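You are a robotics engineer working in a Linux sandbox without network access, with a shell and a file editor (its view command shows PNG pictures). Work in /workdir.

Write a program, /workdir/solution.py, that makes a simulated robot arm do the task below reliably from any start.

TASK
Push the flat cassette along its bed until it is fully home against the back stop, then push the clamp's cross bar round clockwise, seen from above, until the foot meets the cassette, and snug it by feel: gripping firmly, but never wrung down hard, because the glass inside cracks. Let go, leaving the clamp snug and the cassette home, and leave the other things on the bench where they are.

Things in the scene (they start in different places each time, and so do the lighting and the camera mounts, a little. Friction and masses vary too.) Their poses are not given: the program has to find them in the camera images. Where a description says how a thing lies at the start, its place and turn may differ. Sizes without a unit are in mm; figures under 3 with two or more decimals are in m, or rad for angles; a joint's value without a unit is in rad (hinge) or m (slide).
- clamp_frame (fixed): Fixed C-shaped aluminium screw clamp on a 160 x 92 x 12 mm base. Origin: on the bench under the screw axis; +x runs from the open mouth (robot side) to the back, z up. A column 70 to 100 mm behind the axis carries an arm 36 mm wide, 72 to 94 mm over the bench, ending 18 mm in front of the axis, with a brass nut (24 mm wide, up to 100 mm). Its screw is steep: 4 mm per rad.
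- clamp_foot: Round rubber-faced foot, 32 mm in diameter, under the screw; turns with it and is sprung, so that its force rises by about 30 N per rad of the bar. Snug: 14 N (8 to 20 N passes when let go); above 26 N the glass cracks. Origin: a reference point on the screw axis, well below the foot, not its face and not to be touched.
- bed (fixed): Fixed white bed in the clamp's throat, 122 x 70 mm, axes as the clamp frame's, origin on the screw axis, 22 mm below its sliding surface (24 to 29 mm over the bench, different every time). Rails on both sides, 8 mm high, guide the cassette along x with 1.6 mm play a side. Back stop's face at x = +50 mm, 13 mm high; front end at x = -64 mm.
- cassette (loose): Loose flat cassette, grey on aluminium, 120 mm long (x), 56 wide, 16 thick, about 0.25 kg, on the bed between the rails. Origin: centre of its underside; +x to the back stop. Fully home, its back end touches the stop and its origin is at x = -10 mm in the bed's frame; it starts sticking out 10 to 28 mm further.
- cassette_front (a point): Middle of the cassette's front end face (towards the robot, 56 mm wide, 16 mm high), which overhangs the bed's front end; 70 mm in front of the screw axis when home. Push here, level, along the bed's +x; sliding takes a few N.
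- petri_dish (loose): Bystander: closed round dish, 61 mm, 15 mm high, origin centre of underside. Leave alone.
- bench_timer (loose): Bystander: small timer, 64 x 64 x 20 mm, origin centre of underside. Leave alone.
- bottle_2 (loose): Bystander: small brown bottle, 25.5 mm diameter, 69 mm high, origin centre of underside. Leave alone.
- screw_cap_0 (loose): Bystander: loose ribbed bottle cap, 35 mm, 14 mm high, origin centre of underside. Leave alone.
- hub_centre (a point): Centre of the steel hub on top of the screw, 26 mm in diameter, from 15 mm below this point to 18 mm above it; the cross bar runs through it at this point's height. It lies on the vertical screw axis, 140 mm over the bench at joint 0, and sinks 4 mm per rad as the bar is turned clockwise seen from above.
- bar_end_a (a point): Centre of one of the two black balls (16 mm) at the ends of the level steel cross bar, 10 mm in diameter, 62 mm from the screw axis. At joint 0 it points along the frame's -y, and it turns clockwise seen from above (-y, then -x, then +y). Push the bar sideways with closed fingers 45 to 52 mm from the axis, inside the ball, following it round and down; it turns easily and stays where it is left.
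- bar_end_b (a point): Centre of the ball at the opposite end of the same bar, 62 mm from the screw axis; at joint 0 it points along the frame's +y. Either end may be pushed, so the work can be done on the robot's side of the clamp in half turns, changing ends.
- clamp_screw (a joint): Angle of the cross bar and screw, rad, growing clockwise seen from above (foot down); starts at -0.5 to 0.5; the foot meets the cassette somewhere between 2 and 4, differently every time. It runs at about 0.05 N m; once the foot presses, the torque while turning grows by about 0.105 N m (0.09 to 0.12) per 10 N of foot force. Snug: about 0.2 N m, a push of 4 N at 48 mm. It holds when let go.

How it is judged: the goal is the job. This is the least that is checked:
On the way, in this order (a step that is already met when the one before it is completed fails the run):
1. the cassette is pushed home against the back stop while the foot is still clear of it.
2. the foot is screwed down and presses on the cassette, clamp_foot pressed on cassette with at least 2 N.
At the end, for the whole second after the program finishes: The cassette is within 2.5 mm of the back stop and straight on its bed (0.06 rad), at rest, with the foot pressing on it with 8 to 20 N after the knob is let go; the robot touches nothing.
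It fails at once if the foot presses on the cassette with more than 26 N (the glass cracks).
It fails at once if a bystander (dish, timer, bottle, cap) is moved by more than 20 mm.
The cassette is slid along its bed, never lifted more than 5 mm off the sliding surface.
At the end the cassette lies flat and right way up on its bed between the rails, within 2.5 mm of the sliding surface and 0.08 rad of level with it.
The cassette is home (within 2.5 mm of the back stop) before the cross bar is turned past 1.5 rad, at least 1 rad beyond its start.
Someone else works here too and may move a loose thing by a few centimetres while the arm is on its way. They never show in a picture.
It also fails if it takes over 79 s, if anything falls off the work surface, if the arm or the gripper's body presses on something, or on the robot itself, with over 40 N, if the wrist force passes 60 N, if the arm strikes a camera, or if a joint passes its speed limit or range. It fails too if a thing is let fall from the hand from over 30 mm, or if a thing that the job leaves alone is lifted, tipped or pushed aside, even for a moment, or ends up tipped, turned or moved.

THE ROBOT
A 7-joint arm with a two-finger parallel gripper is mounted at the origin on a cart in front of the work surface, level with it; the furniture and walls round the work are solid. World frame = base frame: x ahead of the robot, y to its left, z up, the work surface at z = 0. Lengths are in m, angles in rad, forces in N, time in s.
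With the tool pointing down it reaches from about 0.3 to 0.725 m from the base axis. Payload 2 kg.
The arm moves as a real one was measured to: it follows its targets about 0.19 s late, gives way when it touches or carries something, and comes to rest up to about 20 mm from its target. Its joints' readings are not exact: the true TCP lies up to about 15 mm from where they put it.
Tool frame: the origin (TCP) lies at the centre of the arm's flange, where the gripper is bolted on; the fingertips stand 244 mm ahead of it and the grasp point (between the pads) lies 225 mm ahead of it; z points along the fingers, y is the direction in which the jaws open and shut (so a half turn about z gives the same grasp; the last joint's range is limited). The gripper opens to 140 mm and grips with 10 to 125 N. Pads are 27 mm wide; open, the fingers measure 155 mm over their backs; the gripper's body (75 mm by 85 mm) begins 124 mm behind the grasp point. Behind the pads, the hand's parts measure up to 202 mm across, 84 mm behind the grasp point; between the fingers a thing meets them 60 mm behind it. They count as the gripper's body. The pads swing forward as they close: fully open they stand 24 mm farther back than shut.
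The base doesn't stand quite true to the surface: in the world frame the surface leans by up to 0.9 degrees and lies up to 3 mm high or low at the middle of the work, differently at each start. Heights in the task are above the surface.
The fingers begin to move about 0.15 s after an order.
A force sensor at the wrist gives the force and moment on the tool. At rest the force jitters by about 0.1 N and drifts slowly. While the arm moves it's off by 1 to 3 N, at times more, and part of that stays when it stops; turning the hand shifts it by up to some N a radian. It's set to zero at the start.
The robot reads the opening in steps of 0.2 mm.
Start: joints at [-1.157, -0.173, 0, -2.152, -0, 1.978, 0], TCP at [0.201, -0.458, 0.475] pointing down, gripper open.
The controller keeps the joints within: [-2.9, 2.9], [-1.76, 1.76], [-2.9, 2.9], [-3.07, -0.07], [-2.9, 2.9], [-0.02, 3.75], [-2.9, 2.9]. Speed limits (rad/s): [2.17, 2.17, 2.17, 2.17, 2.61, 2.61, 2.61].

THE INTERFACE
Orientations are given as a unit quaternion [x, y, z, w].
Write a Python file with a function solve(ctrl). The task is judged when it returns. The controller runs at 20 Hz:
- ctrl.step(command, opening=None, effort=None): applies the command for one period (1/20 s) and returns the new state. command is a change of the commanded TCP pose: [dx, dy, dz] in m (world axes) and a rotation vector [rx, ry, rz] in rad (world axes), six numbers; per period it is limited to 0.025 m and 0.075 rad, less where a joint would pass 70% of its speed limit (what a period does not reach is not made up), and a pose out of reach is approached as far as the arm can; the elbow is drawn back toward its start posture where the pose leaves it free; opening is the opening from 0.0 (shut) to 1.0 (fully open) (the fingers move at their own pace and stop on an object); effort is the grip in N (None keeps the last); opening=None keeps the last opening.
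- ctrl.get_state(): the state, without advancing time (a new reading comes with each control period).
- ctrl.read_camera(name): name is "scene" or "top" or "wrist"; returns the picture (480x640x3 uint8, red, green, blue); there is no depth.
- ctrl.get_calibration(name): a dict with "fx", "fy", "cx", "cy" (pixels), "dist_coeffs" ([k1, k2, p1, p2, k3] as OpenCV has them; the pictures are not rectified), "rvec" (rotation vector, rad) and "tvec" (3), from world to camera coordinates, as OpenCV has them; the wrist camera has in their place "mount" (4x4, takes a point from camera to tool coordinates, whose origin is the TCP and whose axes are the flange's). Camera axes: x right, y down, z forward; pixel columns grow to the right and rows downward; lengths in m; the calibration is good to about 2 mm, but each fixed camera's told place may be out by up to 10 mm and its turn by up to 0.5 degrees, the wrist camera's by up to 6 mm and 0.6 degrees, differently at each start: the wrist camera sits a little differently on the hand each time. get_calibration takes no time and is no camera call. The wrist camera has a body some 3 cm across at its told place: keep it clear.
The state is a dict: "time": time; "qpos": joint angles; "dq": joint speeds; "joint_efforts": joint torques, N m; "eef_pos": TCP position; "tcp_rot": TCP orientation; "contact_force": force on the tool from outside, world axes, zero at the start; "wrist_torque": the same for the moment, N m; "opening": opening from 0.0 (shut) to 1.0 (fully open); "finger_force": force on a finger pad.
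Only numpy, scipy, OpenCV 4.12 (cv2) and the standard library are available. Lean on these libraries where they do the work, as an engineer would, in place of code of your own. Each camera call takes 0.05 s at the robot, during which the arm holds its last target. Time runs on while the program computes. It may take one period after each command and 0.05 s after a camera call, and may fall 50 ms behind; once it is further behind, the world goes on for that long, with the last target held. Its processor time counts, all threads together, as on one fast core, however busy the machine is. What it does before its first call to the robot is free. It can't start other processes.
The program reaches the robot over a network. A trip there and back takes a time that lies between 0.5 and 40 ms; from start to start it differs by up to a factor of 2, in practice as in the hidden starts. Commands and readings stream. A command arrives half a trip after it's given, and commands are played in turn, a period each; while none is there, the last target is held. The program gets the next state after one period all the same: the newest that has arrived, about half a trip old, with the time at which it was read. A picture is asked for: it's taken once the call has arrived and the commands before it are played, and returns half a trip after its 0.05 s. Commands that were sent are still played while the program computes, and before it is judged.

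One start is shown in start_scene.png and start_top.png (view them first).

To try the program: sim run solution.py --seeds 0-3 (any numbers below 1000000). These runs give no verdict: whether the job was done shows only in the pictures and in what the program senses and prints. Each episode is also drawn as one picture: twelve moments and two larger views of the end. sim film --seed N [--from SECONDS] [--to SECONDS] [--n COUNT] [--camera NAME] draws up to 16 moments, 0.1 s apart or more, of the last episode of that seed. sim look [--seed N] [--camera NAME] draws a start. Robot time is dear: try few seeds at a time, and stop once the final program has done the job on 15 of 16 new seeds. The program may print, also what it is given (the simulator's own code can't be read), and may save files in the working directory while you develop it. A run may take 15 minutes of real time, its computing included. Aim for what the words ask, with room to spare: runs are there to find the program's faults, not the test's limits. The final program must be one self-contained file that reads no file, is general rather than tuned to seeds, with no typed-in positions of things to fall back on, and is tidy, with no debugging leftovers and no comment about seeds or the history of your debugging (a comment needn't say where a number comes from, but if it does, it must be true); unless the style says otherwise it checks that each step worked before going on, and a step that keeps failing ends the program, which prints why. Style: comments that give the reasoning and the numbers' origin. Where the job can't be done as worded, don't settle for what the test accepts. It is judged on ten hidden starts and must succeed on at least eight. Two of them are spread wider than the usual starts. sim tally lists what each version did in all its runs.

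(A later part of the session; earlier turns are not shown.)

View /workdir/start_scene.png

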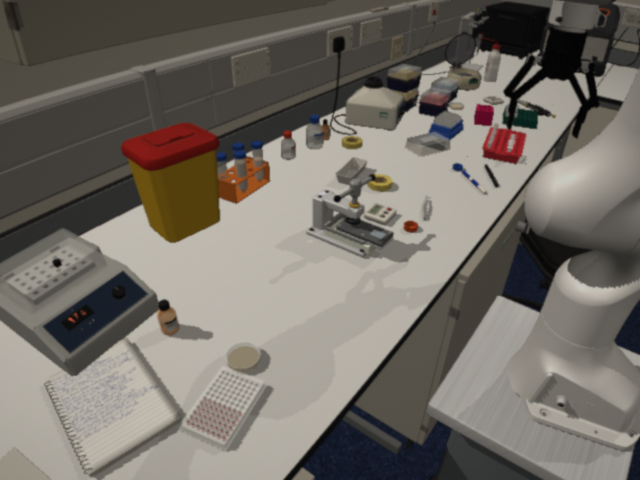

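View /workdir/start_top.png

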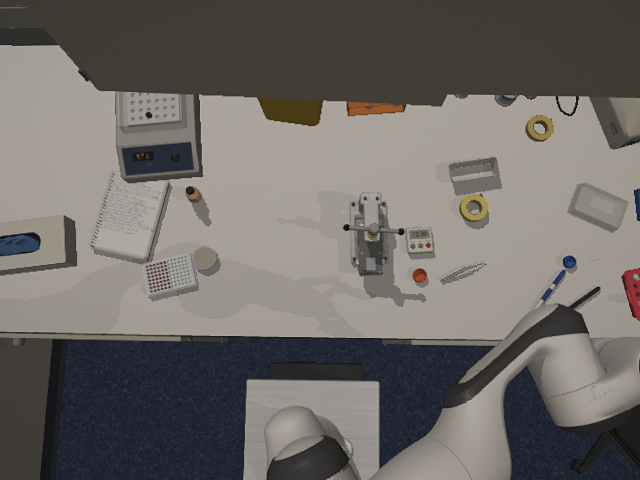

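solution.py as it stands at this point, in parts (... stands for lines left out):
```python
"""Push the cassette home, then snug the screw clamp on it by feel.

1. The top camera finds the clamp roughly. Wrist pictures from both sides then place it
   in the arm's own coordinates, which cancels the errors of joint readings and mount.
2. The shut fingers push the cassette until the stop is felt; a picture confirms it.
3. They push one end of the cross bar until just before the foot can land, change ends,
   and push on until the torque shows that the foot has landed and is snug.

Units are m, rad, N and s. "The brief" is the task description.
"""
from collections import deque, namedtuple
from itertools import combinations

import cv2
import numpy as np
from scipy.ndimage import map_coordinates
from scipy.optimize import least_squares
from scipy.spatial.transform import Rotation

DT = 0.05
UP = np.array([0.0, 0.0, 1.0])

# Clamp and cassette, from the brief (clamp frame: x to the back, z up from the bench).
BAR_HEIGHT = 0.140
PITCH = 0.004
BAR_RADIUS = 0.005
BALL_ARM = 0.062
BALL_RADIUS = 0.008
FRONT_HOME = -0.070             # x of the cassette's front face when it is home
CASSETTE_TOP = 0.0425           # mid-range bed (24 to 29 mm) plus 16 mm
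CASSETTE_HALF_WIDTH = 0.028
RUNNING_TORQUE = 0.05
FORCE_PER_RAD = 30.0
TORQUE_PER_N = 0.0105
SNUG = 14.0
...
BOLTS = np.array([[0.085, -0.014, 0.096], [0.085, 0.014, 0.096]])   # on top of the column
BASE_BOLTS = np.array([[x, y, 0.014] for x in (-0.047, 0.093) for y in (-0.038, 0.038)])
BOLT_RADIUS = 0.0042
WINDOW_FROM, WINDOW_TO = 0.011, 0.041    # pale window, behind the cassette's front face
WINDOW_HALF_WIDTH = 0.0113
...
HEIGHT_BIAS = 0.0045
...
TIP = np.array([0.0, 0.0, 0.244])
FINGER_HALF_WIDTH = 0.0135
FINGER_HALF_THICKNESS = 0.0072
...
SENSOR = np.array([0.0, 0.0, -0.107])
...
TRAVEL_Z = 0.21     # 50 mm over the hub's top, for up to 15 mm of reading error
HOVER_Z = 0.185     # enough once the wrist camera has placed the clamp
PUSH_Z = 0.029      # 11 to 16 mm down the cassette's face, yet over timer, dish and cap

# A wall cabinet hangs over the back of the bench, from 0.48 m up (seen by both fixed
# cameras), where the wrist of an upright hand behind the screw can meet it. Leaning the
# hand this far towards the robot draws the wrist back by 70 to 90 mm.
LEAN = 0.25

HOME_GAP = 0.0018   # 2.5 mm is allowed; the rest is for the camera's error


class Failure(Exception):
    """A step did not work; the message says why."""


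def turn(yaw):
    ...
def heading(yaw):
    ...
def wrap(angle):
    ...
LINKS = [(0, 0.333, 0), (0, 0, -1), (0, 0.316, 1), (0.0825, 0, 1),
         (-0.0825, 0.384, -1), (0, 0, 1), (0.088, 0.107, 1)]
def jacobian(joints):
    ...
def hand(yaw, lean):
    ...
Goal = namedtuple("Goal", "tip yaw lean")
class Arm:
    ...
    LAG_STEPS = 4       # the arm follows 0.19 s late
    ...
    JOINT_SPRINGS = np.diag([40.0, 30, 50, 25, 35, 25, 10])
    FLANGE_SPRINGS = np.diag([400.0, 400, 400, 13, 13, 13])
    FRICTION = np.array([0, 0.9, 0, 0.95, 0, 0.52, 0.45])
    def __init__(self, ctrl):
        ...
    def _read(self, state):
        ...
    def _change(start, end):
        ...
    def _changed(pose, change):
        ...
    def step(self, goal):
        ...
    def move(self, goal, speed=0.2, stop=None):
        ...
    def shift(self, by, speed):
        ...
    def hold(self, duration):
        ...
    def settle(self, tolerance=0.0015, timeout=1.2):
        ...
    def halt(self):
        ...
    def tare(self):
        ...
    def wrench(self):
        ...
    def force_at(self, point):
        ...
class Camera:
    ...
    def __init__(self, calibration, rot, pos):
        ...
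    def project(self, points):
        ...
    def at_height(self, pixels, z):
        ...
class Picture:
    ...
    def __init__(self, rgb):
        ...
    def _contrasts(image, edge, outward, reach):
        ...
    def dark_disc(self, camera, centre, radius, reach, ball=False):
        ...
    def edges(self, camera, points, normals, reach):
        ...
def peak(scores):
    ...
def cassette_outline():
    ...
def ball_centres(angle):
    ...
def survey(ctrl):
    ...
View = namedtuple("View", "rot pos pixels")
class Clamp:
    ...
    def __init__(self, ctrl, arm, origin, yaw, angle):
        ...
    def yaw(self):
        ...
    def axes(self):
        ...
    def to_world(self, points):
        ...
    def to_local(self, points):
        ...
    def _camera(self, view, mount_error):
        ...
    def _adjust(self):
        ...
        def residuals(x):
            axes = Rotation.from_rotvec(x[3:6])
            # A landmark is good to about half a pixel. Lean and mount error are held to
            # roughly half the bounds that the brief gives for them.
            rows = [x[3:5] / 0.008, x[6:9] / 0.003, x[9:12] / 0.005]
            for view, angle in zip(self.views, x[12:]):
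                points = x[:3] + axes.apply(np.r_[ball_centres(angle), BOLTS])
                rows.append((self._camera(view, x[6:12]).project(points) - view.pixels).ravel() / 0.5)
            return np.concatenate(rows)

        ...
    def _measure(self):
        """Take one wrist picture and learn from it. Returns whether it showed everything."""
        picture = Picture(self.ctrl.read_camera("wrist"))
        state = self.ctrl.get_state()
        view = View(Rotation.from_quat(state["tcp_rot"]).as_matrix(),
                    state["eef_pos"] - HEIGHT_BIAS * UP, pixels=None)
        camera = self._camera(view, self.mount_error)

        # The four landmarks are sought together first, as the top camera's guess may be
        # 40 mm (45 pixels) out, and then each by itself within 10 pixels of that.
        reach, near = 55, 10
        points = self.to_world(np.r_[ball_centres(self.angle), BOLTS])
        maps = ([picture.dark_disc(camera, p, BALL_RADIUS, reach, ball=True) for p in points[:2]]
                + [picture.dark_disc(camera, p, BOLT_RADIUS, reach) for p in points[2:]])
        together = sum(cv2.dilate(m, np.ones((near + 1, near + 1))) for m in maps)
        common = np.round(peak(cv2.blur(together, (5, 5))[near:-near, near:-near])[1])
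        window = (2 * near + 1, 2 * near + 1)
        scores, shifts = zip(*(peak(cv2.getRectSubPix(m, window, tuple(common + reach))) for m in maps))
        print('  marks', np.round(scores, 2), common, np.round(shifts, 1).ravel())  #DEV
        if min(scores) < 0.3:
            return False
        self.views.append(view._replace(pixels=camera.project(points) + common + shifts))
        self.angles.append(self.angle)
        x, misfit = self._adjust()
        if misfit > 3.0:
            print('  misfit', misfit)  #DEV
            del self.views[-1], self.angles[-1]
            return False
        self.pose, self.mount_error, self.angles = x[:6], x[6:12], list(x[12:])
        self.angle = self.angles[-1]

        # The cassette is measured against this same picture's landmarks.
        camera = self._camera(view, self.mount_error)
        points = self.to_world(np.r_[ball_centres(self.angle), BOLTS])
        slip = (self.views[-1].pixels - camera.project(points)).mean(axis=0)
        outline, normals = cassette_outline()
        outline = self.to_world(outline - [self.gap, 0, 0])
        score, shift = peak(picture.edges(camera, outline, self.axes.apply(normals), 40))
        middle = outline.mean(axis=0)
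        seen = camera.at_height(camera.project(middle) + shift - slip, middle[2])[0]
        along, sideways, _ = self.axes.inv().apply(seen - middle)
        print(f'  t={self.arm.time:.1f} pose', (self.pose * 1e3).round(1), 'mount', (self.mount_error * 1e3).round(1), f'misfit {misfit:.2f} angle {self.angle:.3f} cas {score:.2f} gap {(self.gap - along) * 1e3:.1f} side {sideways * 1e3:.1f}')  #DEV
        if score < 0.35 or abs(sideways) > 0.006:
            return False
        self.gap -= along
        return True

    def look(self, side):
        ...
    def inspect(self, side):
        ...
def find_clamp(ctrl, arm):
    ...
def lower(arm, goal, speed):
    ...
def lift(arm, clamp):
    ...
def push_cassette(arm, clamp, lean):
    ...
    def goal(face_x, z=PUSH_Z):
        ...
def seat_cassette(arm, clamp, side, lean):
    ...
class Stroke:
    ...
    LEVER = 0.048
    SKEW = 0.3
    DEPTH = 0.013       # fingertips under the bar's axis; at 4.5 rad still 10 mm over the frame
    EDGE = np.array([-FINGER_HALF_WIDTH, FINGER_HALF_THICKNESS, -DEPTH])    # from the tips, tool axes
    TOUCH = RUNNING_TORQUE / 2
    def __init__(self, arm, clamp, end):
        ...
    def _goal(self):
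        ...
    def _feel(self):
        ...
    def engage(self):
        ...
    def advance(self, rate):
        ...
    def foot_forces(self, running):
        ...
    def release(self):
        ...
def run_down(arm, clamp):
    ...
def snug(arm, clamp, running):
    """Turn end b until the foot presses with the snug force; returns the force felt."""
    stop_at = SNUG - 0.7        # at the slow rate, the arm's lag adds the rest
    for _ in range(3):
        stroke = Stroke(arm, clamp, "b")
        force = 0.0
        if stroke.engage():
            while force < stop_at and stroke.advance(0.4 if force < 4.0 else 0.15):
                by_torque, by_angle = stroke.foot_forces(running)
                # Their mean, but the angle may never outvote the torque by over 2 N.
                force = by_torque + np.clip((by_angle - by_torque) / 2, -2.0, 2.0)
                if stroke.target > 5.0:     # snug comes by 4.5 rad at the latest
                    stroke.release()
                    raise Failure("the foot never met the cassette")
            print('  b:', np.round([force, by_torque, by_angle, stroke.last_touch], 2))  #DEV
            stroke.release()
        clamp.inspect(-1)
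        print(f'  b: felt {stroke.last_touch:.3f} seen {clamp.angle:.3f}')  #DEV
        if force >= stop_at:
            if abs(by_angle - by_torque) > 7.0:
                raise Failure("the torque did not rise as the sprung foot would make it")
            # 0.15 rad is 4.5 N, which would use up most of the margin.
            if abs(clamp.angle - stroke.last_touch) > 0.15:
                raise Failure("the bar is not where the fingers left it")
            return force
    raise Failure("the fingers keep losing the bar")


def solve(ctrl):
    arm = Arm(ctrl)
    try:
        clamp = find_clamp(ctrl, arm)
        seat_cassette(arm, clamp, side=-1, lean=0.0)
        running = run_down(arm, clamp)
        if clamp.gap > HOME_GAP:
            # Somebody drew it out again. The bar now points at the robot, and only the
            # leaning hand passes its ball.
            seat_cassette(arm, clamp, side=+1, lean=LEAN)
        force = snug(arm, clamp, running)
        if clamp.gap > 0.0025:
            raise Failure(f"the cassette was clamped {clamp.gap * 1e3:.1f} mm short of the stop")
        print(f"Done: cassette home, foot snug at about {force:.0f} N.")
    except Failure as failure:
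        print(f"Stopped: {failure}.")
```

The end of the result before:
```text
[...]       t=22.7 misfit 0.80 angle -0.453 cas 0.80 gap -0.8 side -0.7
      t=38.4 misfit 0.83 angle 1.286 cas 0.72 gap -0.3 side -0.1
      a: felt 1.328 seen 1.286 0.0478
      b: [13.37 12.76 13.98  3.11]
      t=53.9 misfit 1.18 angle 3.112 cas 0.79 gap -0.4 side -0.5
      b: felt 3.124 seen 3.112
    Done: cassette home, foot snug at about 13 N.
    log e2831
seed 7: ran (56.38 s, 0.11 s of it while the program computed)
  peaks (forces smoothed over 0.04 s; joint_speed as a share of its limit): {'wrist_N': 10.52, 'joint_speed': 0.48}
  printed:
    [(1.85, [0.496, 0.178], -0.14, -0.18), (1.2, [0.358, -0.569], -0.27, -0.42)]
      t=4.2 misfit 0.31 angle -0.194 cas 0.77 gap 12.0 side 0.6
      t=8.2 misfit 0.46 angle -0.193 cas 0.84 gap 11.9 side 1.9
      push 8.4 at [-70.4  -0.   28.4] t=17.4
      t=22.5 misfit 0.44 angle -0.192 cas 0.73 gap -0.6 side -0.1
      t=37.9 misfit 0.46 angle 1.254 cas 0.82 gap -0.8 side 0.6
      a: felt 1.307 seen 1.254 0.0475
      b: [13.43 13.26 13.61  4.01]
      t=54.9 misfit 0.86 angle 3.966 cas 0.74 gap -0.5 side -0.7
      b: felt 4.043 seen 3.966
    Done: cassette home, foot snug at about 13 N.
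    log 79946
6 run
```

```bash
cd /workdir; python3 -c "
import cv2,numpy as np,pickle
o=[]
for n in ('b7dcb','79946','d9092'):
    L,P=pickle.load(open(f'd/r_{n}.pkl','rb'))
    o.append(np.hstack([cv2.resize(p[1][30:280,190:440],(380,380),interpolation=cv2.INTER_CUBIC) for p in P[1:6]]))
    q=np.array([l['qpos'] for l in L]);print(q.min(0).round(2),q.max(0).round(2))
cv2.imwrite('m.png',np.vstack(o)[:,:,::-1])"; sim film --seed 25 --from 26 --to 34 --n 8
```

View /workdir/m.png

View /workdir/pics/film_51_25.png

```text
[-1.16 -0.37 -0.1  -2.59 -0.06  1.98 -1.74] [ 0.22  0.12  0.45 -2.15  0.22  2.6   1.5 ]
[-1.16 -0.72 -0.12 -2.65 -0.17  1.98 -1.16] [ 0.58  0.01  0.67 -2.15  0.41  2.61  2.15]
[-1.16 -0.71 -0.18 -2.95 -0.01  1.98 -2.12] [-0.06 -0.01  0.28 -2.15  0.34  2.89  0.99]
picture: /workdir/pics/part_0_25.png
```

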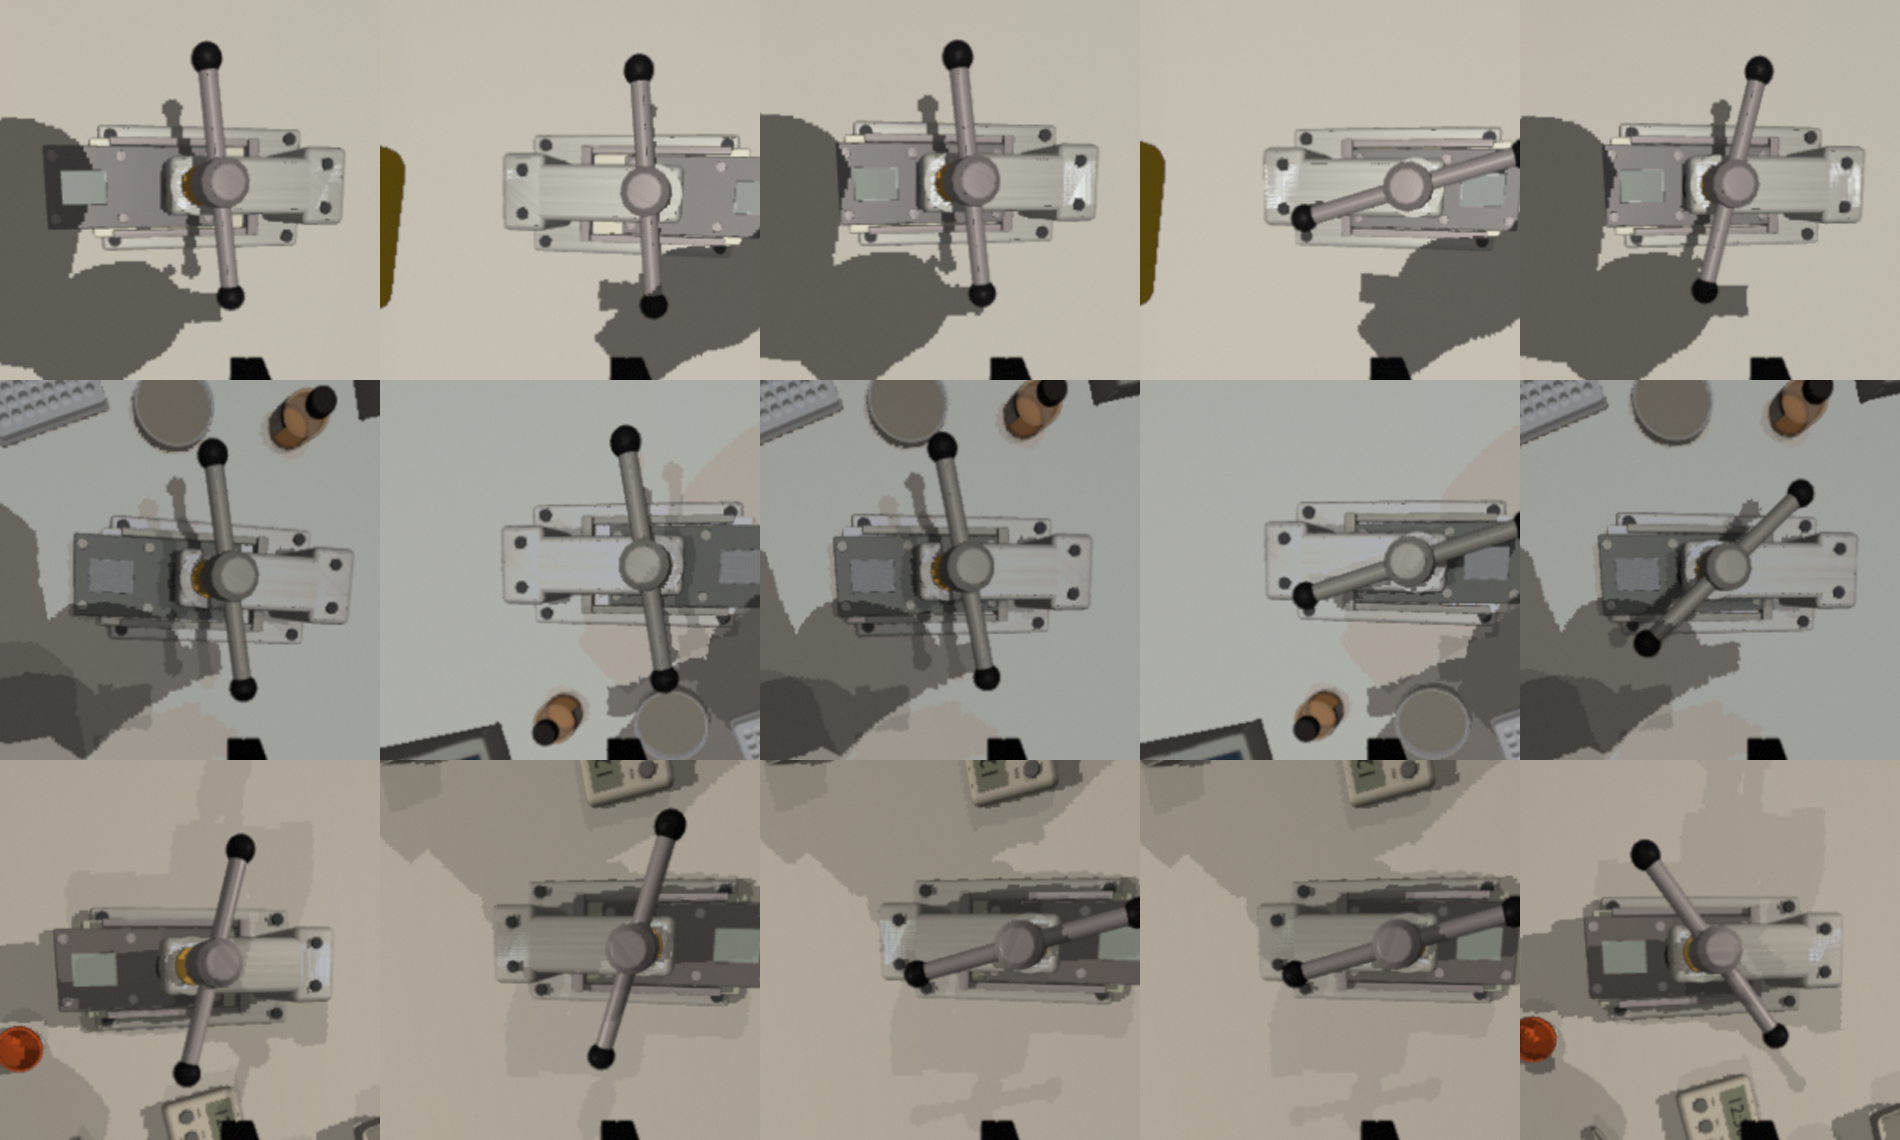

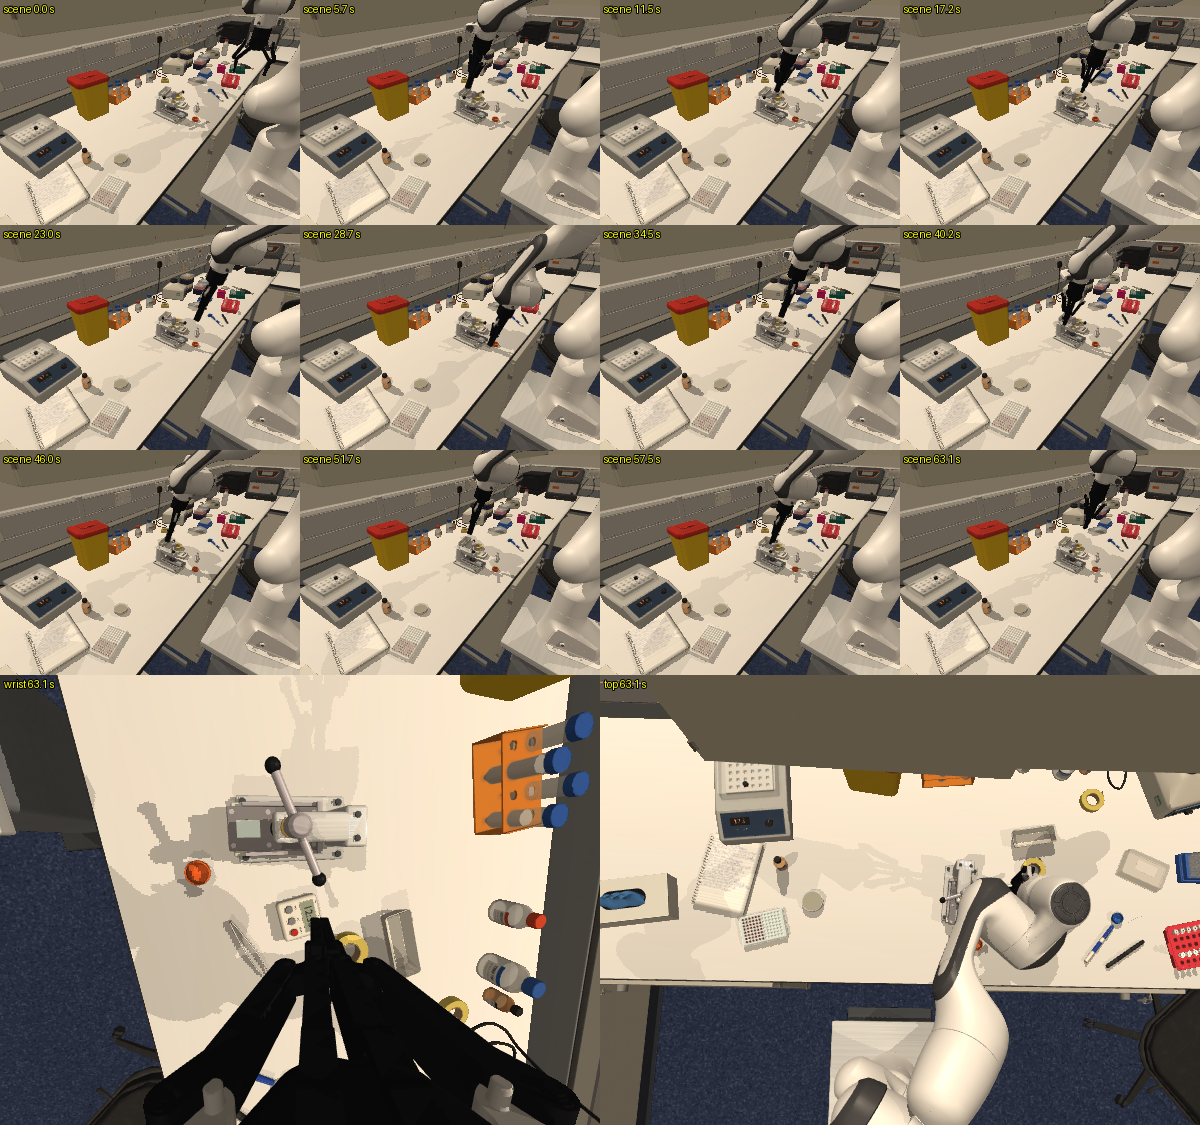

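```bash
cd /workdir; python3 - <<'E'
s=open('solution.py').read()
def rep(a,b):
    global s
    assert s.count(a)==1,a; s=s.replace(a,b)
rep('''        if min(scores) < 0.3:
            return False
        self.views.append(view._replace(pixels=camera.project(points) + common + shifts))
''','''        # A ball (radius 10 pixels) that points at the column can cover a bolt (4 pixels).
        pixels = camera.project(points)
        covered = np.r_[False, False, cdist(pixels[2:], pixels[:2]).min(axis=1) < 18]
        if covered[2:].all():
            return False
        if np.array(scores)[~covered].min() < 0.3:
            return False
        pixels += common + shifts
        pixels[covered] = np.nan
        self.views.append(view._replace(pixels=pixels))
'''.replace('''        if covered[2:].all():
            return False
''',''))
rep('''                rows.append((self._camera(view, x[6:12]).project(points) - view.pixels).ravel() / 0.5)
''','''                miss = self._camera(view, x[6:12]).project(points) - view.pixels
                rows.append(np.nan_to_num(miss).ravel() / 0.5)
''')
rep("slip = (self.views[-1].pixels - camera.project(points)).mean(axis=0)","slip = np.nanmean(pixels - camera.project(points), axis=0)")
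rep("from scipy.spatial.transform","from scipy.spatial.distance import cdist\nfrom scipy.spatial.transform")
rep("HOME_GAP = 0.0018   # 2.5 mm is allowed; the rest is for the camera's error","HOME_GAP = 0.0012   # half of what is allowed; the rest is for the camera's error")
rep('''            return force
''','''            return by_torque, by_angle
''')
rep("returns the force felt.","returns both measures of it.")
rep("force = snug(arm, clamp, running)","by_torque, by_angle = snug(arm, clamp, running)")
rep('''        print(f"Done: cassette home, foot snug at about {force:.0f} N.")''','''        print(f"Done: cassette seen {clamp.gap * 1e3:.1f} mm from the stop; bar at "
              f"{clamp.angle:.2f} rad; foot at {by_torque:.1f} N by torque, "
              f"{by_angle:.1f} N by angle.")''')
rep('''3. They push one end of the cross bar until just before the foot can land, change ends,
   and push on''','''3. They push one end of the cross bar while the foot is still well clear, change ends,
   and push on''')
open('solution_dev.py','w').write(s)
open('solution.py','w').write(''.join(l for l in s.splitlines(True) if '#DEV' not in l))
E
cat > t2.py <<'E'
import pickle,numpy as np,glob
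import solution_dev as S
np.set_printoptions(suppress=True,linewidth=200)
class C:
    time=0
    def get_calibration(s,n): return [p for p in s.P if p[0]==n][0][2]
    def read_camera(s,n): return s.cur[1]
    def get_state(s): return s.cur[3]
c=C()
for n in ('ef8c2','b7dcb','79946'):
    L,c.P=pickle.load(open(f'd/r_{n}.pkl','rb')); c.cur=c.P[0]; k=S.Clamp(c,c,*S.survey(c)[0])
    for p in c.P[1:]:
        a=[l['angle'] for l in L if 'angle' in l and l['time']<p[3]['time']]
        if a:k.angle=max(a)
        c.cur=p; assert k._measure()
    print([np.isnan(v.pixels[:,0]).sum() for v in k.views])
E
python3 t2.py | grep -v marks | sed 's/pose.*misfit/misfit/'; cat solution.py
```

```text
[(1.85, [0.547, 0.101], 0.26, 0.24), (1.17, [0.349, -0.557], -0.27, -0.42)]
  t=0.0 misfit 0.12 angle 0.247 cas 0.98 gap 20.6 side -1.3
  t=0.0 misfit 0.37 angle 0.253 cas 0.82 gap 20.4 side -0.2
  t=0.0 misfit 0.37 angle 0.249 cas 0.91 gap -0.7 side -1.1
  t=0.0 misfit 0.94 angle 1.283 cas 0.73 gap -0.1 side 0.3
  t=0.0 misfit 0.99 angle 2.906 cas 0.90 gap -0.8 side -0.8
[np.int64(0), np.int64(0), np.int64(0), np.int64(1), np.int64(0)]
[(1.85, [0.57, 0.011], 0.04, -0.12), (1.09, [0.557, 0.013], 0.22, 0.27)]
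  t=0.0 misfit 0.32 angle -0.114 cas 0.84 gap 24.3 side -0.9
  t=0.0 misfit 0.58 angle -0.109 cas 0.60 gap 23.5 side 0.6
  t=0.0 misfit 0.63 angle -0.109 cas 0.58 gap -1.5 side -0.3
  t=0.0 misfit 0.62 angle 1.279 cas 0.58 gap -1.4 side 0.1
  t=0.0 misfit 0.87 angle 3.400 cas 0.57 gap -43.3 side 1.6
[np.int64(0), np.int64(0), np.int64(0), np.int64(1), np.int64(0)]
[(1.85, [0.496, 0.178], -0.14, -0.18), (1.2, [0.358, -0.569], -0.27, -0.42)]
  t=0.0 misfit 0.31 angle -0.194 cas 0.77 gap 12.0 side 0.6
  t=0.0 misfit 0.46 angle -0.193 cas 0.84 gap 11.9 side 1.9
  t=0.0 misfit 0.44 angle -0.192 cas 0.73 gap -0.6 side -0.1
  t=0.0 misfit 0.50 angle 1.253 cas 0.82 gap -0.9 side 0.7
  t=0.0 misfit 0.85 angle 3.965 cas 0.74 gap -0.5 side -0.7
[np.int64(0), np.int64(0), np.int64(0), np.int64(1), np.int64(0)]
"""Push the cassette home, then snug the screw clamp on it by feel.

1. The top camera finds the clamp roughly. Wrist pictures from both sides then place it
   in the arm's own coordinates, which cancels the errors of joint readings and mount.
2. The shut fingers push the cassette until the stop is felt; a picture confirms it.
3. They push one end of the cross bar while the foot is still well clear, change ends,
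   and push on until the torque shows that the foot has landed and is snug.

Units are m, rad, N and s. "The brief" is the task description.
"""
from collections import deque, namedtuple
from itertools import combinations

import cv2
import numpy as np
from scipy.ndimage import map_coordinates
from scipy.optimize import least_squares
from scipy.spatial.distance import cdist
from scipy.spatial.transform import Rotation

DT = 0.05
UP = np.array([0.0, 0.0, 1.0])

# Clamp and cassette, from the brief (clamp frame: x to the back, z up from the bench).
BAR_HEIGHT = 0.140
PITCH = 0.004
BAR_RADIUS = 0.005
BALL_ARM = 0.062
BALL_RADIUS = 0.008
FRONT_HOME = -0.070             # x of the cassette's front face when it is home
CASSETTE_TOP = 0.0425           # mid-range bed (24 to 29 mm) plus 16 mm
CASSETTE_HALF_WIDTH = 0.028
RUNNING_TORQUE = 0.05
FORCE_PER_RAD = 30.0
TORQUE_PER_N = 0.0105
SNUG = 14.0

# Landmarks that the brief does not list, measured in wrist pictures.
BOLTS = np.array([[0.085, -0.014, 0.096], [0.085, 0.014, 0.096]])   # on top of the column
BASE_BOLTS = np.array([[x, y, 0.014] for x in (-0.047, 0.093) for y in (-0.038, 0.038)])
BOLT_RADIUS = 0.0042
WINDOW_FROM, WINDOW_TO = 0.011, 0.041    # pale window, behind the cassette's front face
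WINDOW_HALF_WIDTH = 0.0113

# Fitted to wrist pictures, the bench comes out 2.4 to 6.5 mm higher than the fingers
# find it by touch. The mean of that is taken off.
HEIGHT_BIAS = 0.0045

# The shut fingers: length and width from the brief, thickness from wrist pictures.
TIP = np.array([0.0, 0.0, 0.244])
FINGER_HALF_WIDTH = 0.0135
FINGER_HALF_THICKNESS = 0.0072

# The moments are read about a point 107 mm behind the flange: in pushes on the cassette,
# moment over force came to 0.35 m.
SENSOR = np.array([0.0, 0.0, -0.107])

# Fingertip heights over the bench.
TRAVEL_Z = 0.21     # 50 mm over the hub's top, for up to 15 mm of reading error
HOVER_Z = 0.185     # enough once the wrist camera has placed the clamp
PUSH_Z = 0.029      # 11 to 16 mm down the cassette's face, yet over timer, dish and cap

# A wall cabinet hangs over the back of the bench, from 0.48 m up (seen by both fixed
# cameras), where the wrist of an upright hand behind the screw can meet it. Leaning the
# hand this far towards the robot draws the wrist back by 70 to 90 mm.
LEAN = 0.25

HOME_GAP = 0.0012   # half of what is allowed; the rest is for the camera's error


class Failure(Exception):
    """A step did not work; the message says why."""


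def turn(yaw):
    return Rotation.from_rotvec(yaw * UP)


def heading(yaw):
    return np.array([np.cos(yaw), np.sin(yaw), 0.0])


def wrap(angle):
    return (angle + np.pi) % (2 * np.pi) - np.pi


# ----------------------------------------------------------------------------- the arm

# The arm's links as modified Denavit-Hartenberg rows (a, d, sin alpha). These are the
# Franka Panda's; they reproduce the TCP that the controller reports.
LINKS = [(0, 0.333, 0), (0, 0, -1), (0, 0.316, 1), (0.0825, 0, 1),
         (-0.0825, 0.384, -1), (0, 0, 1), (0.088, 0.107, 1)]


def jacobian(joints):
    frame, axes, origins = np.eye(4), [], []
    for (a, d, sa), q in zip(LINKS, joints):
        ca, cq, sq = 1 - abs(sa), np.cos(q), np.sin(q)
        frame = frame @ [[cq, -sq, 0, a], [sq * ca, cq * ca, -sa, -sa * d],
                         [sq * sa, cq * sa, ca, ca * d], [0, 0, 0, 1]]
        axes.append(frame[:3, 2])
        origins.append(frame[:3, 3])
    return np.c_[np.cross(axes, frame[:3, 3] - origins), axes].T


def hand(yaw, lean):
    """The tool's orientation: fingers down, turned by yaw, leaning towards the robot."""
    return Rotation.from_euler("xzy", [np.pi, yaw, -lean])


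Goal = namedtuple("Goal", "tip yaw lean")


class Arm:
    """Steers the shut fingertips and feels what they touch."""

    LAG_STEPS = 4       # the arm follows 0.19 s late
    # In free moves the arm behaves like springs in the joints and at the flange, working
    # against joint friction (N m). Flange spring and friction were fitted to such moves
    # with these joint springs assumed, and the friction cut by 15% so as never to overdo
    # it. Joints 1, 3 and 5 get none: the controller turns them as it likes for the elbow.
    JOINT_SPRINGS = np.diag([40.0, 30, 50, 25, 35, 25, 10])
    FLANGE_SPRINGS = np.diag([400.0, 400, 400, 13, 13, 13])
    FRICTION = np.array([0, 0.9, 0, 0.95, 0, 0.52, 0.45])

    def __init__(self, ctrl):
        self.ctrl = ctrl
        self._read(ctrl.get_state())
        self.goal = Goal(self.tip, self.yaw, 0.0)
        self.past = deque([self.goal] * self.LAG_STEPS, self.LAG_STEPS)
        self.wanted = self.sent = (self.pos, self.rot)
        self.trim = np.zeros(6)
        self.error = np.zeros(6)
        self.directions = np.zeros(7)
        self.in_air = True
        self.air_terms, self.air_wrench = [], []
        self.offset = np.zeros((3, 6))
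        self.zero = np.zeros(6)

    def _read(self, state):
        self.time = state["time"]
        self.joints = state["qpos"]
        self.pos = np.array(state["eef_pos"])
        self.rot = Rotation.from_quat(state["tcp_rot"])
        self.tip = self.pos + self.rot.apply(TIP)
        sin, minus_cos, _ = self.rot.as_matrix()[1]     # the lean leaves this row alone
        self.yaw = np.arctan2(sin, -minus_cos)
        self.raw = np.r_[state["contact_force"], state["wrist_torque"]]
        self.terms = np.array([1.0, np.cos(self.yaw), np.sin(self.yaw)])

    @staticmethod
    def _change(start, end):
        return np.r_[end[0] - start[0], (end[1] * start[1].inv()).as_rotvec()]

    @staticmethod
    def _changed(pose, change):
        return pose[0] + change[:3], Rotation.from_rotvec(change[3:]) * pose[1]

    def step(self, goal):
        """One period towards the goal.

        An integrating trim removes sag and leftover friction. It compares the arm with
        the goal of one lag ago, so that the lag itself does not wind it up.
        """
        due = self.past[0]
        self.error = self._change((self.tip, self.rot), (due.tip, hand(due.yaw, due.lean)))
        limit = np.repeat([0.025, 0.05], 3)
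        gain = np.repeat([2.5, 1.0], 3)
        self.trim = np.clip(self.trim + gain * DT * np.clip(self.error, -0.008, 0.008), -limit, limit)
        tip, rot = self._changed((goal.tip, hand(goal.yaw, goal.lean)), self.trim)
        wanted = (tip - rot.apply(TIP), rot)

        # Aim beyond the goal by as much as the springs need to overcome the friction,
        # which changes sides within a few mrad of a joint's reversing.
        jac = jacobian(self.joints)
        motion = np.linalg.pinv(jac) @ self._change(self.wanted, wanted)
        self.directions = np.clip(self.directions + np.clip(motion / 0.003, -0.7, 0.7), -1, 1)
        stiffness = self.JOINT_SPRINGS + jac.T @ self.FLANGE_SPRINGS @ jac
        lead = jac @ np.linalg.solve(stiffness, self.FRICTION * self.directions)
        command = self._change(self.sent, self._changed(wanted, lead))
        for part, most in ((command[:3], 0.025), (command[3:], 0.075)):     # controller's limits
            part *= most / max(np.linalg.norm(part), most)

        self._read(self.ctrl.step(command, opening=0.0, effort=60.0))
        self.goal, self.wanted, self.sent = goal, wanted, self._changed(self.sent, command)
        self.past.append(goal)
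        if self.in_air and goal.lean == LEAN:
            self.air_terms.append(self.terms)
            self.air_wrench.append(self.raw)

    def move(self, goal, speed=0.2, stop=None):
        """A smooth straight move. Returns False if stop() cut it short."""
        start = self.goal
        # This profile peaks at 1.5 times its mean rate; 0.9 rad/s keeps the peak
        # under the controller's 1.5 rad/s.
        duration = max(np.linalg.norm(goal.tip - start.tip) / speed,
                       abs(goal.yaw - start.yaw) / 0.9, abs(goal.lean - start.lean) / 0.2, 0.5)
        for u in np.linspace(0.0, 1.0, int(duration / DT) + 2)[1:]:
            left = 1 - u * u * (3 - 2 * u)
            self.step(Goal(*(b + left * (a - b) for a, b in zip(start, goal))))
            if stop is not None and stop():
                return False
        return True

    def shift(self, by, speed):
        self.move(self.goal._replace(tip=self.goal.tip + by), speed)

    def hold(self, duration):
        for _ in range(round(duration / DT)):
            self.step(self.goal)

    def settle(self, tolerance=0.0015, timeout=1.2):
        self.hold(0.3)
        end = self.time + timeout
        while np.linalg.norm(self.error[:3]) > tolerance and self.time < end:
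            self.hold(DT)

    def halt(self):
        """Give up the part of the goal that the arm has not reached yet."""
        self.goal = self.goal._replace(tip=self.tip)
        self.past.extend([self.goal] * self.LAG_STEPS)

    def tare(self):
        """Zero the sensor; the fingers must be free.

        Its offset turns with the hand, so it is a sinusoid of the yaw, fitted here to
        the readings in the air. What remains is averaged away on the spot.
        """
        self.offset = np.linalg.lstsq(np.array(self.air_terms), np.array(self.air_wrench),
                                      rcond=None)[0]
        self.zero = np.zeros(6)
        readings = []
        for _ in range(5):
            self.hold(DT)
            readings.append(self.wrench())
        self.zero = np.mean(readings, axis=0)

    def wrench(self):
        return self.raw - self.terms @ self.offset - self.zero

    def force_at(self, point):
        """The force on the fingers, given where they touch.

        Its part across the fingers is taken from the moments: over their 0.35 m lever,
        their error in free moves (0.02 N m) is 0.06 N, against the forces' 0.3 N.
        """
        force, moment = np.split(self.wrench(), 2)
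        lever = point - self.pos - self.rot.apply(SENSOR)
        return (np.cross(moment, lever) + lever * (lever @ force)) / (lever @ lever)


# ------------------------------------------------------------------------------ vision

class Camera:
    """A calibrated camera; rot and pos take camera to world coordinates."""

    def __init__(self, calibration, rot, pos):
        c = calibration
        self.matrix = np.array([[c["fx"], 0, c["cx"]], [0, c["fy"], c["cy"]], [0, 0, 1.0]])
        self.dist = np.array(c["dist_coeffs"], float)
        self.rot, self.pos = rot, pos

    def project(self, points):
        local = (np.atleast_2d(points) - self.pos) @ self.rot
        return cv2.projectPoints(local, np.zeros(3), np.zeros(3), self.matrix, self.dist)[0][:, 0]

    def at_height(self, pixels, z):
        flat = cv2.undistortPoints(np.array(pixels, float).reshape(-1, 1, 2),
                                   self.matrix, self.dist)[:, 0]
        rays = np.c_[flat, np.ones(len(flat))] @ self.rot.T
        return self.pos + rays * (z - self.pos[2]) / rays[:, 2:]


class Picture:
    """Scores how well outlines fit a picture, by the contrast across them.

    Contrast is a ratio of brightness, so it is the same in the arm's shadow as in the
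    light, and it saturates, so a whole faint outline beats part of a strong one.
    """

    def __init__(self, rgb):
        self.colour = np.log(cv2.GaussianBlur(rgb.astype(np.float32), (0, 0), 0.6) + 8.0)
        self.grey = self.colour.mean(axis=2)

    @staticmethod
    def _contrasts(image, edge, outward, reach):
        """Outside minus inside at each edge point, for all shifts up to reach pixels."""
        size = (2 * reach + 1, 2 * reach + 1)
        outward = outward / np.linalg.norm(outward, axis=1, keepdims=True)
        for point, normal in zip(edge, 1.2 * outward):
            yield (cv2.getRectSubPix(image, size, tuple(point + normal))
                   - cv2.getRectSubPix(image, size, tuple(point - normal)))

    def dark_disc(self, camera, centre, radius, reach, ball=False):
        """Score map, -1 to 1, of a dark level disc or ball near the given place."""
        axis = centre - camera.pos if ball else UP
        across = np.linalg.svd(axis[None])[2][1:]
        angles = np.linspace(0, 2 * np.pi, 16, endpoint=False)
        edge = camera.project(centre + radius * np.c_[np.cos(angles), np.sin(angles)] @ across)
        steps = self._contrasts(self.grey, edge, edge - edge.mean(axis=0), reach)
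        return sum(np.tanh(step / (0.6 if ball else 0.3)) for step in steps) / len(edge)

    def edges(self, camera, points, normals, reach):
        """Score map, 0 to 1, of edges that may be lighter or darker on either side."""
        edge = camera.project(points)
        outward = camera.project(points + 0.001 * normals) - edge
        steps = self._contrasts(self.colour, edge, outward, reach)
        return sum(np.tanh(np.sqrt(cv2.transform(step * step, np.full((1, 3), 1 / 3))) / 0.2)
                   for step in steps) / len(edge)


def peak(scores):
    """A score map's best value and its sub-pixel shift from the map's middle."""
    _, best, _, (u, v) = cv2.minMaxLoc(scores[1:-1, 1:-1])
    shift = np.array([u, v]) + 1.0 - len(scores) // 2
    for k, (a, b, c) in enumerate((scores[v + 1, u:u + 3], scores[v:v + 3, u + 1])):
        shift[k] += np.clip(0.5 * (c - a) / max(2 * b - a - c, 1e-6), -0.5, 0.5)
    return best, shift
< truncated lines 340-406 >
..."

    def __init__(self, ctrl, arm, origin, yaw, angle):
        self.ctrl, self.arm = ctrl, arm
        self.calibration = ctrl.get_calibration("wrist")
        self.pose = np.r_[origin, 0.0, 0.0, yaw]     # origin and rotation vector
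        self.mount_error = np.zeros(6)
        self.angle = angle      # of the cross bar
        self.gap = 0.019        # between cassette and back stop; starts at 10 to 28 mm
        self.views, self.angles = [], []

    @property
    def yaw(self):
        return self.pose[5]

    @property
    def axes(self):
        return Rotation.from_rotvec(self.pose[3:])

    def to_world(self, points):
        return self.pose[:3] + self.axes.apply(points)

    def to_local(self, points):
        return self.axes.inv().apply(points - self.pose[:3])

    def _camera(self, view, mount_error):
        mount = np.array(self.calibration["mount"])
        rot = view.rot @ mount[:3, :3] @ Rotation.from_rotvec(mount_error[3:]).as_matrix()
        return Camera(self.calibration, rot, view.pos + view.rot @ (mount[:3, 3] + mount_error[:3]))

    def _adjust(self):
        """Fit clamp pose, camera mount and each view's bar angle to all views' landmarks."""
        def residuals(x):
            axes = Rotation.from_rotvec(x[3:6])
            # A landmark is good to about half a pixel. Lean and mount error are held to
            # roughly half the bounds that the brief gives for them.
            rows = [x[3:5] / 0.008, x[6:9] / 0.003, x[9:12] / 0.005]
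            for view, angle in zip(self.views, x[12:]):
                points = x[:3] + axes.apply(np.r_[ball_centres(angle), BOLTS])
                miss = self._camera(view, x[6:12]).project(points) - view.pixels
                rows.append(np.nan_to_num(miss).ravel() / 0.5)
            return np.concatenate(rows)

        fit = least_squares(residuals, np.r_[self.pose, self.mount_error, self.angles],
                            method="lm", x_scale=0.01, ftol=1e-4)
        return fit.x, 0.5 * np.abs(fit.fun[8:]).max()

    def _measure(self):
        """Take one wrist picture and learn from it. Returns whether it showed everything."""
        picture = Picture(self.ctrl.read_camera("wrist"))
        state = self.ctrl.get_state()
        view = View(Rotation.from_quat(state["tcp_rot"]).as_matrix(),
                    state["eef_pos"] - HEIGHT_BIAS * UP, pixels=None)
        camera = self._camera(view, self.mount_error)

        # The four landmarks are sought together first, as the top camera's guess may be
        # 40 mm (45 pixels) out, and then each by itself within 10 pixels of that.
        reach, near = 55, 10
        points = self.to_world(np.r_[ball_centres(self.angle), BOLTS])
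        maps = ([picture.dark_disc(camera, p, BALL_RADIUS, reach, ball=True) for p in points[:2]]
                + [picture.dark_disc(camera, p, BOLT_RADIUS, reach) for p in points[2:]])
        together = sum(cv2.dilate(m, np.ones((near + 1, near + 1))) for m in maps)
        common = np.round(peak(cv2.blur(together, (5, 5))[near:-near, near:-near])[1])
        window = (2 * near + 1, 2 * near + 1)
        scores, shifts = zip(*(peak(cv2.getRectSubPix(m, window, tuple(common + reach))) for m in maps))
        # A ball (radius 10 pixels) that points at the column can cover a bolt (4 pixels).
        pixels = camera.project(points)
        covered = np.r_[False, False, cdist(pixels[2:], pixels[:2]).min(axis=1) < 18]
        if np.array(scores)[~covered].min() < 0.3:
            return False
        pixels += common + shifts
        pixels[covered] = np.nan
        self.views.append(view._replace(pixels=pixels))
        self.angles.append(self.angle)
        x, misfit = self._adjust()
        if misfit > 3.0:
            del self.views[-1], self.angles[-1]
            return False
        self.pose, self.mount_error, self.angles = x[:6], x[6:12], list(x[12:])
        self.angle = self.angles[-1]

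        # The cassette is measured against this same picture's landmarks.
        camera = self._camera(view, self.mount_error)
        points = self.to_world(np.r_[ball_centres(self.angle), BOLTS])
        slip = np.nanmean(pixels - camera.project(points), axis=0)
        outline, normals = cassette_outline()
        outline = self.to_world(outline - [self.gap, 0, 0])
        score, shift = peak(picture.edges(camera, outline, self.axes.apply(normals), 40))
        middle = outline.mean(axis=0)
        seen = camera.at_height(camera.project(middle) + shift - slip, middle[2])[0]
        along, sideways, _ = self.axes.inv().apply(seen - middle)
        if score < 0.35 or abs(sideways) > 0.006:
            return False
        self.gap -= along
        return True

    def look(self, side):
        """Look down on the clamp with the hand at its left (+1) or right (-1).

        The camera sits 84 mm off the fingers, so with the hand 90 mm to the side it is
        in line with the screw and the fingers hide nothing. A retry shifts the view and
        the hand's shadow.
        """
        for along, aside in ((0.0, 0.09), (-0.025, 0.105), (0.015, 0.075)):
            place = self.to_world([along, side * aside, TRAVEL_Z])
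            self.arm.move(Goal(place, self.yaw + side * np.pi / 2, LEAN))
            self.arm.settle(tolerance=0.003, timeout=0.5)
            self.arm.hold(0.15)
            if self._measure():
                return True
        return False

    def inspect(self, side):
        if not self.look(side):
            raise Failure("the wrist camera cannot make out the clamp and the cassette")


def find_clamp(ctrl, arm):
    for candidate in survey(ctrl)[:2]:
        clamp = Clamp(ctrl, arm, *candidate)
        if clamp.look(-1):
            # From opposite sides the camera mount's error has opposite signs.
            clamp.inspect(+1)
            return clamp
    raise Failure("the clamp was not found")


# ------------------------------------------------------------------------ the cassette

def lower(arm, goal, speed):
    """Bring the fingers down to the goal. If they meet something, go back up: False."""
    above = arm.goal
    arm.settle(tolerance=0.003, timeout=0.6)
    arm.tare()
    arm.in_air = False
    if arm.move(goal, speed, stop=lambda: arm.wrench()[2] > 5.0):
        arm.settle()
        arm.tare()
        return True
    arm.halt()
    arm.move(above, speed=0.15)
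    arm.in_air = True
    return False


def lift(arm, clamp):
    """Go up, the first 25 mm slowly: fast starts swing the fingers sideways."""
    arm.shift(0.025 * UP, speed=0.035)
    arm.shift((HOVER_Z - clamp.to_local(arm.goal.tip)[2]) * UP, speed=0.12)
    arm.in_air = True


def push_cassette(arm, clamp, lean):
    """Push with the fingers' narrow side, which keeps the wide linkage clear of the bar."""
    def goal(face_x, z=PUSH_Z):
        return Goal(clamp.to_world([face_x - FINGER_HALF_WIDTH, 0.0, z]), clamp.yaw, lean)

    # 30 mm of room, in case somebody draws the cassette out after the last picture.
    face_x = FRONT_HOME - clamp.gap - 0.03
    arm.move(goal(face_x, HOVER_Z))
    if not lower(arm, goal(face_x), speed=0.09):
        return
    forward = heading(clamp.yaw)
    # Sliding takes a few N, so 8 N is the stop. The last 12 mm are taken slowly, and the
    # goal may run 20 mm beyond home because the arm gives way.
    while face_x < FRONT_HOME + 0.02:
        face_x += DT * (0.025 if face_x < FRONT_HOME - 0.012 else 0.012)
        arm.step(goal(face_x))
        if -arm.force_at(arm.tip) @ forward > 8.0:
            break
    arm.halt()
    arm.shift(-0.015 * forward, speed=0.025)
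    lift(arm, clamp)


def seat_cassette(arm, clamp, side, lean):
    """Push until a picture, taken from the given side, shows the cassette home."""
    for _ in range(3):
        push_cassette(arm, clamp, lean)
        clamp.inspect(side)
        if clamp.gap < HOME_GAP:
            return
    raise Failure(f"the cassette stays {clamp.gap * 1e3:.1f} mm short of the stop")


# --------------------------------------------------------------------------- the screw

class Stroke:
    """One push of one end of the bar.

    The hand turns with the bar and is skewed, so that always the same edge of the
    fingers touches: the lever is then known, and the rest stays clear of the ball.
    """

    LEVER = 0.048
    SKEW = 0.3
    DEPTH = 0.013       # fingertips under the bar's axis; at 4.5 rad still 10 mm over the frame
    EDGE = np.array([-FINGER_HALF_WIDTH, FINGER_HALF_THICKNESS, -DEPTH])    # from the tips, tool axes
    TOUCH = RUNNING_TORQUE / 2

    def __init__(self, arm, clamp, end):
        self.arm, self.clamp = arm, clamp
        self.zero = -np.pi / 2 if end == "a" else np.pi / 2     # the end's bearing at angle 0
        self.target = clamp.angle - 0.25        # the fingers come down 12 mm behind the bar
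        self.last_touch = clamp.angle
        self.samples = []                       # (angle, torque) while touching

    def _goal(self):
        """Where the fingers' edge touches the back of a bar that is at the target angle."""
        bearing = self.zero - self.target
        yaw = self.clamp.yaw + bearing + np.pi / 2 - self.SKEW
        edge = (self.LEVER * heading(bearing) + BAR_RADIUS * heading(bearing + np.pi / 2)
                + (BAR_HEIGHT - PITCH * self.target) * UP)
        return Goal(self.clamp.to_world(edge) - hand(yaw, LEAN).apply(self.EDGE), yaw, LEAN)

    def _feel(self):
        """The bar's angle, were the fingers touching it, and the torque they put on it."""
        arm, clamp = self.arm, self.clamp
        edge = arm.tip + arm.rot.apply(self.EDGE)
        x, y, _ = clamp.to_local(edge)
        angle = self.zero - np.arctan2(y, x) + np.arcsin(BAR_RADIUS / np.hypot(x, y))
        fx, fy, fz = clamp.axes.inv().apply(arm.force_at(edge))
        # Pressing down on a screw this steep helps to turn it.
        return self.target + wrap(angle - self.target), x * fy - y * fx + PITCH * fz

    def engage(self):
        goal = self._goal()
        rise = HOVER_Z - self.clamp.to_local(goal.tip)[2]
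        self.arm.move(goal._replace(tip=goal.tip + rise * UP))
        return lower(self.arm, goal, speed=0.04)

    def advance(self, rate):
        """Push on for one period. False once the bar has not been felt for 0.35 rad."""
        self.target += rate * DT
        self.arm.step(self._goal())
        angle, torque = self._feel()
        if torque > self.TOUCH:
            self.samples.append((angle, torque))
            self.last_touch = max(self.last_touch, angle)
        return self.target < self.last_touch + 0.35

    def foot_forces(self, running):
        """Two measures of the foot's force, given the torque at which the free screw runs.

        Each rests on one of the brief's approximate figures: the first on the torque's
        rise, the second on the angle turned since the rise began.
        """
        if len(self.samples) < 3:
            return 0.0, 0.0
        angles, torques = np.array(self.samples).T
        landed = running + 0.03     # some ten times the noise seen on the running torque
        free = np.flatnonzero(torques < landed)
        # The last free readings (about 1 rad) take up the sensor's drift since the tare.
        level = np.median(torques[free[-50:]]) if len(free) >= 10 else running
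        by_torque = (torques[-3:].mean() - level) / TORQUE_PER_N
        if len(free) < 10 or torques[-1] < landed:      # no landing to count the angle from
            return by_torque, by_torque
        turned = angles[-3:].mean() - angles[free[-1]]
        return by_torque, (landed - level) / TORQUE_PER_N + FORCE_PER_RAD * turned

    def release(self):
        """Back 12 mm off the bar before lifting, so that the fingers do not drag it."""
        for _ in range(12):
            self.advance(-0.5)
        self.arm.hold(0.2)
        self.clamp.angle = self.last_touch
        lift(self.arm, self.clamp)


def run_down(arm, clamp):
    """Turn end a to 1.3 rad and return the torque at which the free screw runs.

    That is well before the foot can land (2 rad) and before the cassette has to be home
    (1.5 rad). From there end b can finish the job within the last joint's range.
    """
    for _ in range(3):
        stroke = Stroke(arm, clamp, "a")
        if stroke.engage():
            while stroke.target < 1.3 and stroke.advance(0.5):
                if stroke.foot_forces(RUNNING_TORQUE)[0] > SNUG:
                    stroke.release()
                    raise Failure("the bar is blocked before the foot can have landed")
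            stroke.release()
        clamp.inspect(+1)
        if clamp.angle > 1.1 and stroke.samples:
            return np.median([torque for _, torque in stroke.samples])
    raise Failure("the fingers keep missing the bar")


def snug(arm, clamp, running):
    """Turn end b until the foot presses with the snug force; returns both measures of it."""
    stop_at = SNUG - 0.7        # at the slow rate, the arm's lag adds the rest
    for _ in range(3):
        stroke = Stroke(arm, clamp, "b")
        force = 0.0
        if stroke.engage():
            while force < stop_at and stroke.advance(0.4 if force < 4.0 else 0.15):
                by_torque, by_angle = stroke.foot_forces(running)
                # Their mean, but the angle may never outvote the torque by over 2 N.
                force = by_torque + np.clip((by_angle - by_torque) / 2, -2.0, 2.0)
                if stroke.target > 5.0:     # snug comes by 4.5 rad at the latest
                    stroke.release()
                    raise Failure("the foot never met the cassette")
            stroke.release()
        clamp.inspect(-1)
        if force >= stop_at:
            if abs(by_angle - by_torque) > 7.0:
                raise Failure("the torque did not rise as the sprung foot would make it")
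            # 0.15 rad is 4.5 N, which would use up most of the margin.
            if abs(clamp.angle - stroke.last_touch) > 0.15:
                raise Failure("the bar is not where the fingers left it")
            return by_torque, by_angle
    raise Failure("the fingers keep losing the bar")


def solve(ctrl):
    arm = Arm(ctrl)
    try:
        clamp = find_clamp(ctrl, arm)
        seat_cassette(arm, clamp, side=-1, lean=0.0)
        running = run_down(arm, clamp)
        if clamp.gap > HOME_GAP:
            # Somebody drew it out again. The bar now points at the robot, and only the
            # leaning hand passes its ball.
            seat_cassette(arm, clamp, side=+1, lean=LEAN)
        by_torque, by_angle = snug(arm, clamp, running)
        if clamp.gap > 0.0025:
            raise Failure(f"the cassette was clamped {clamp.gap * 1e3:.1f} mm short of the stop")
        print(f"Done: cassette seen {clamp.gap * 1e3:.1f} mm from the stop; bar at "
              f"{clamp.angle:.2f} rad; foot at {by_torque:.1f} N by torque, "
              f"{by_angle:.1f} N by angle.")
    except Failure as failure:
        print(f"Stopped: {failure}.")
```

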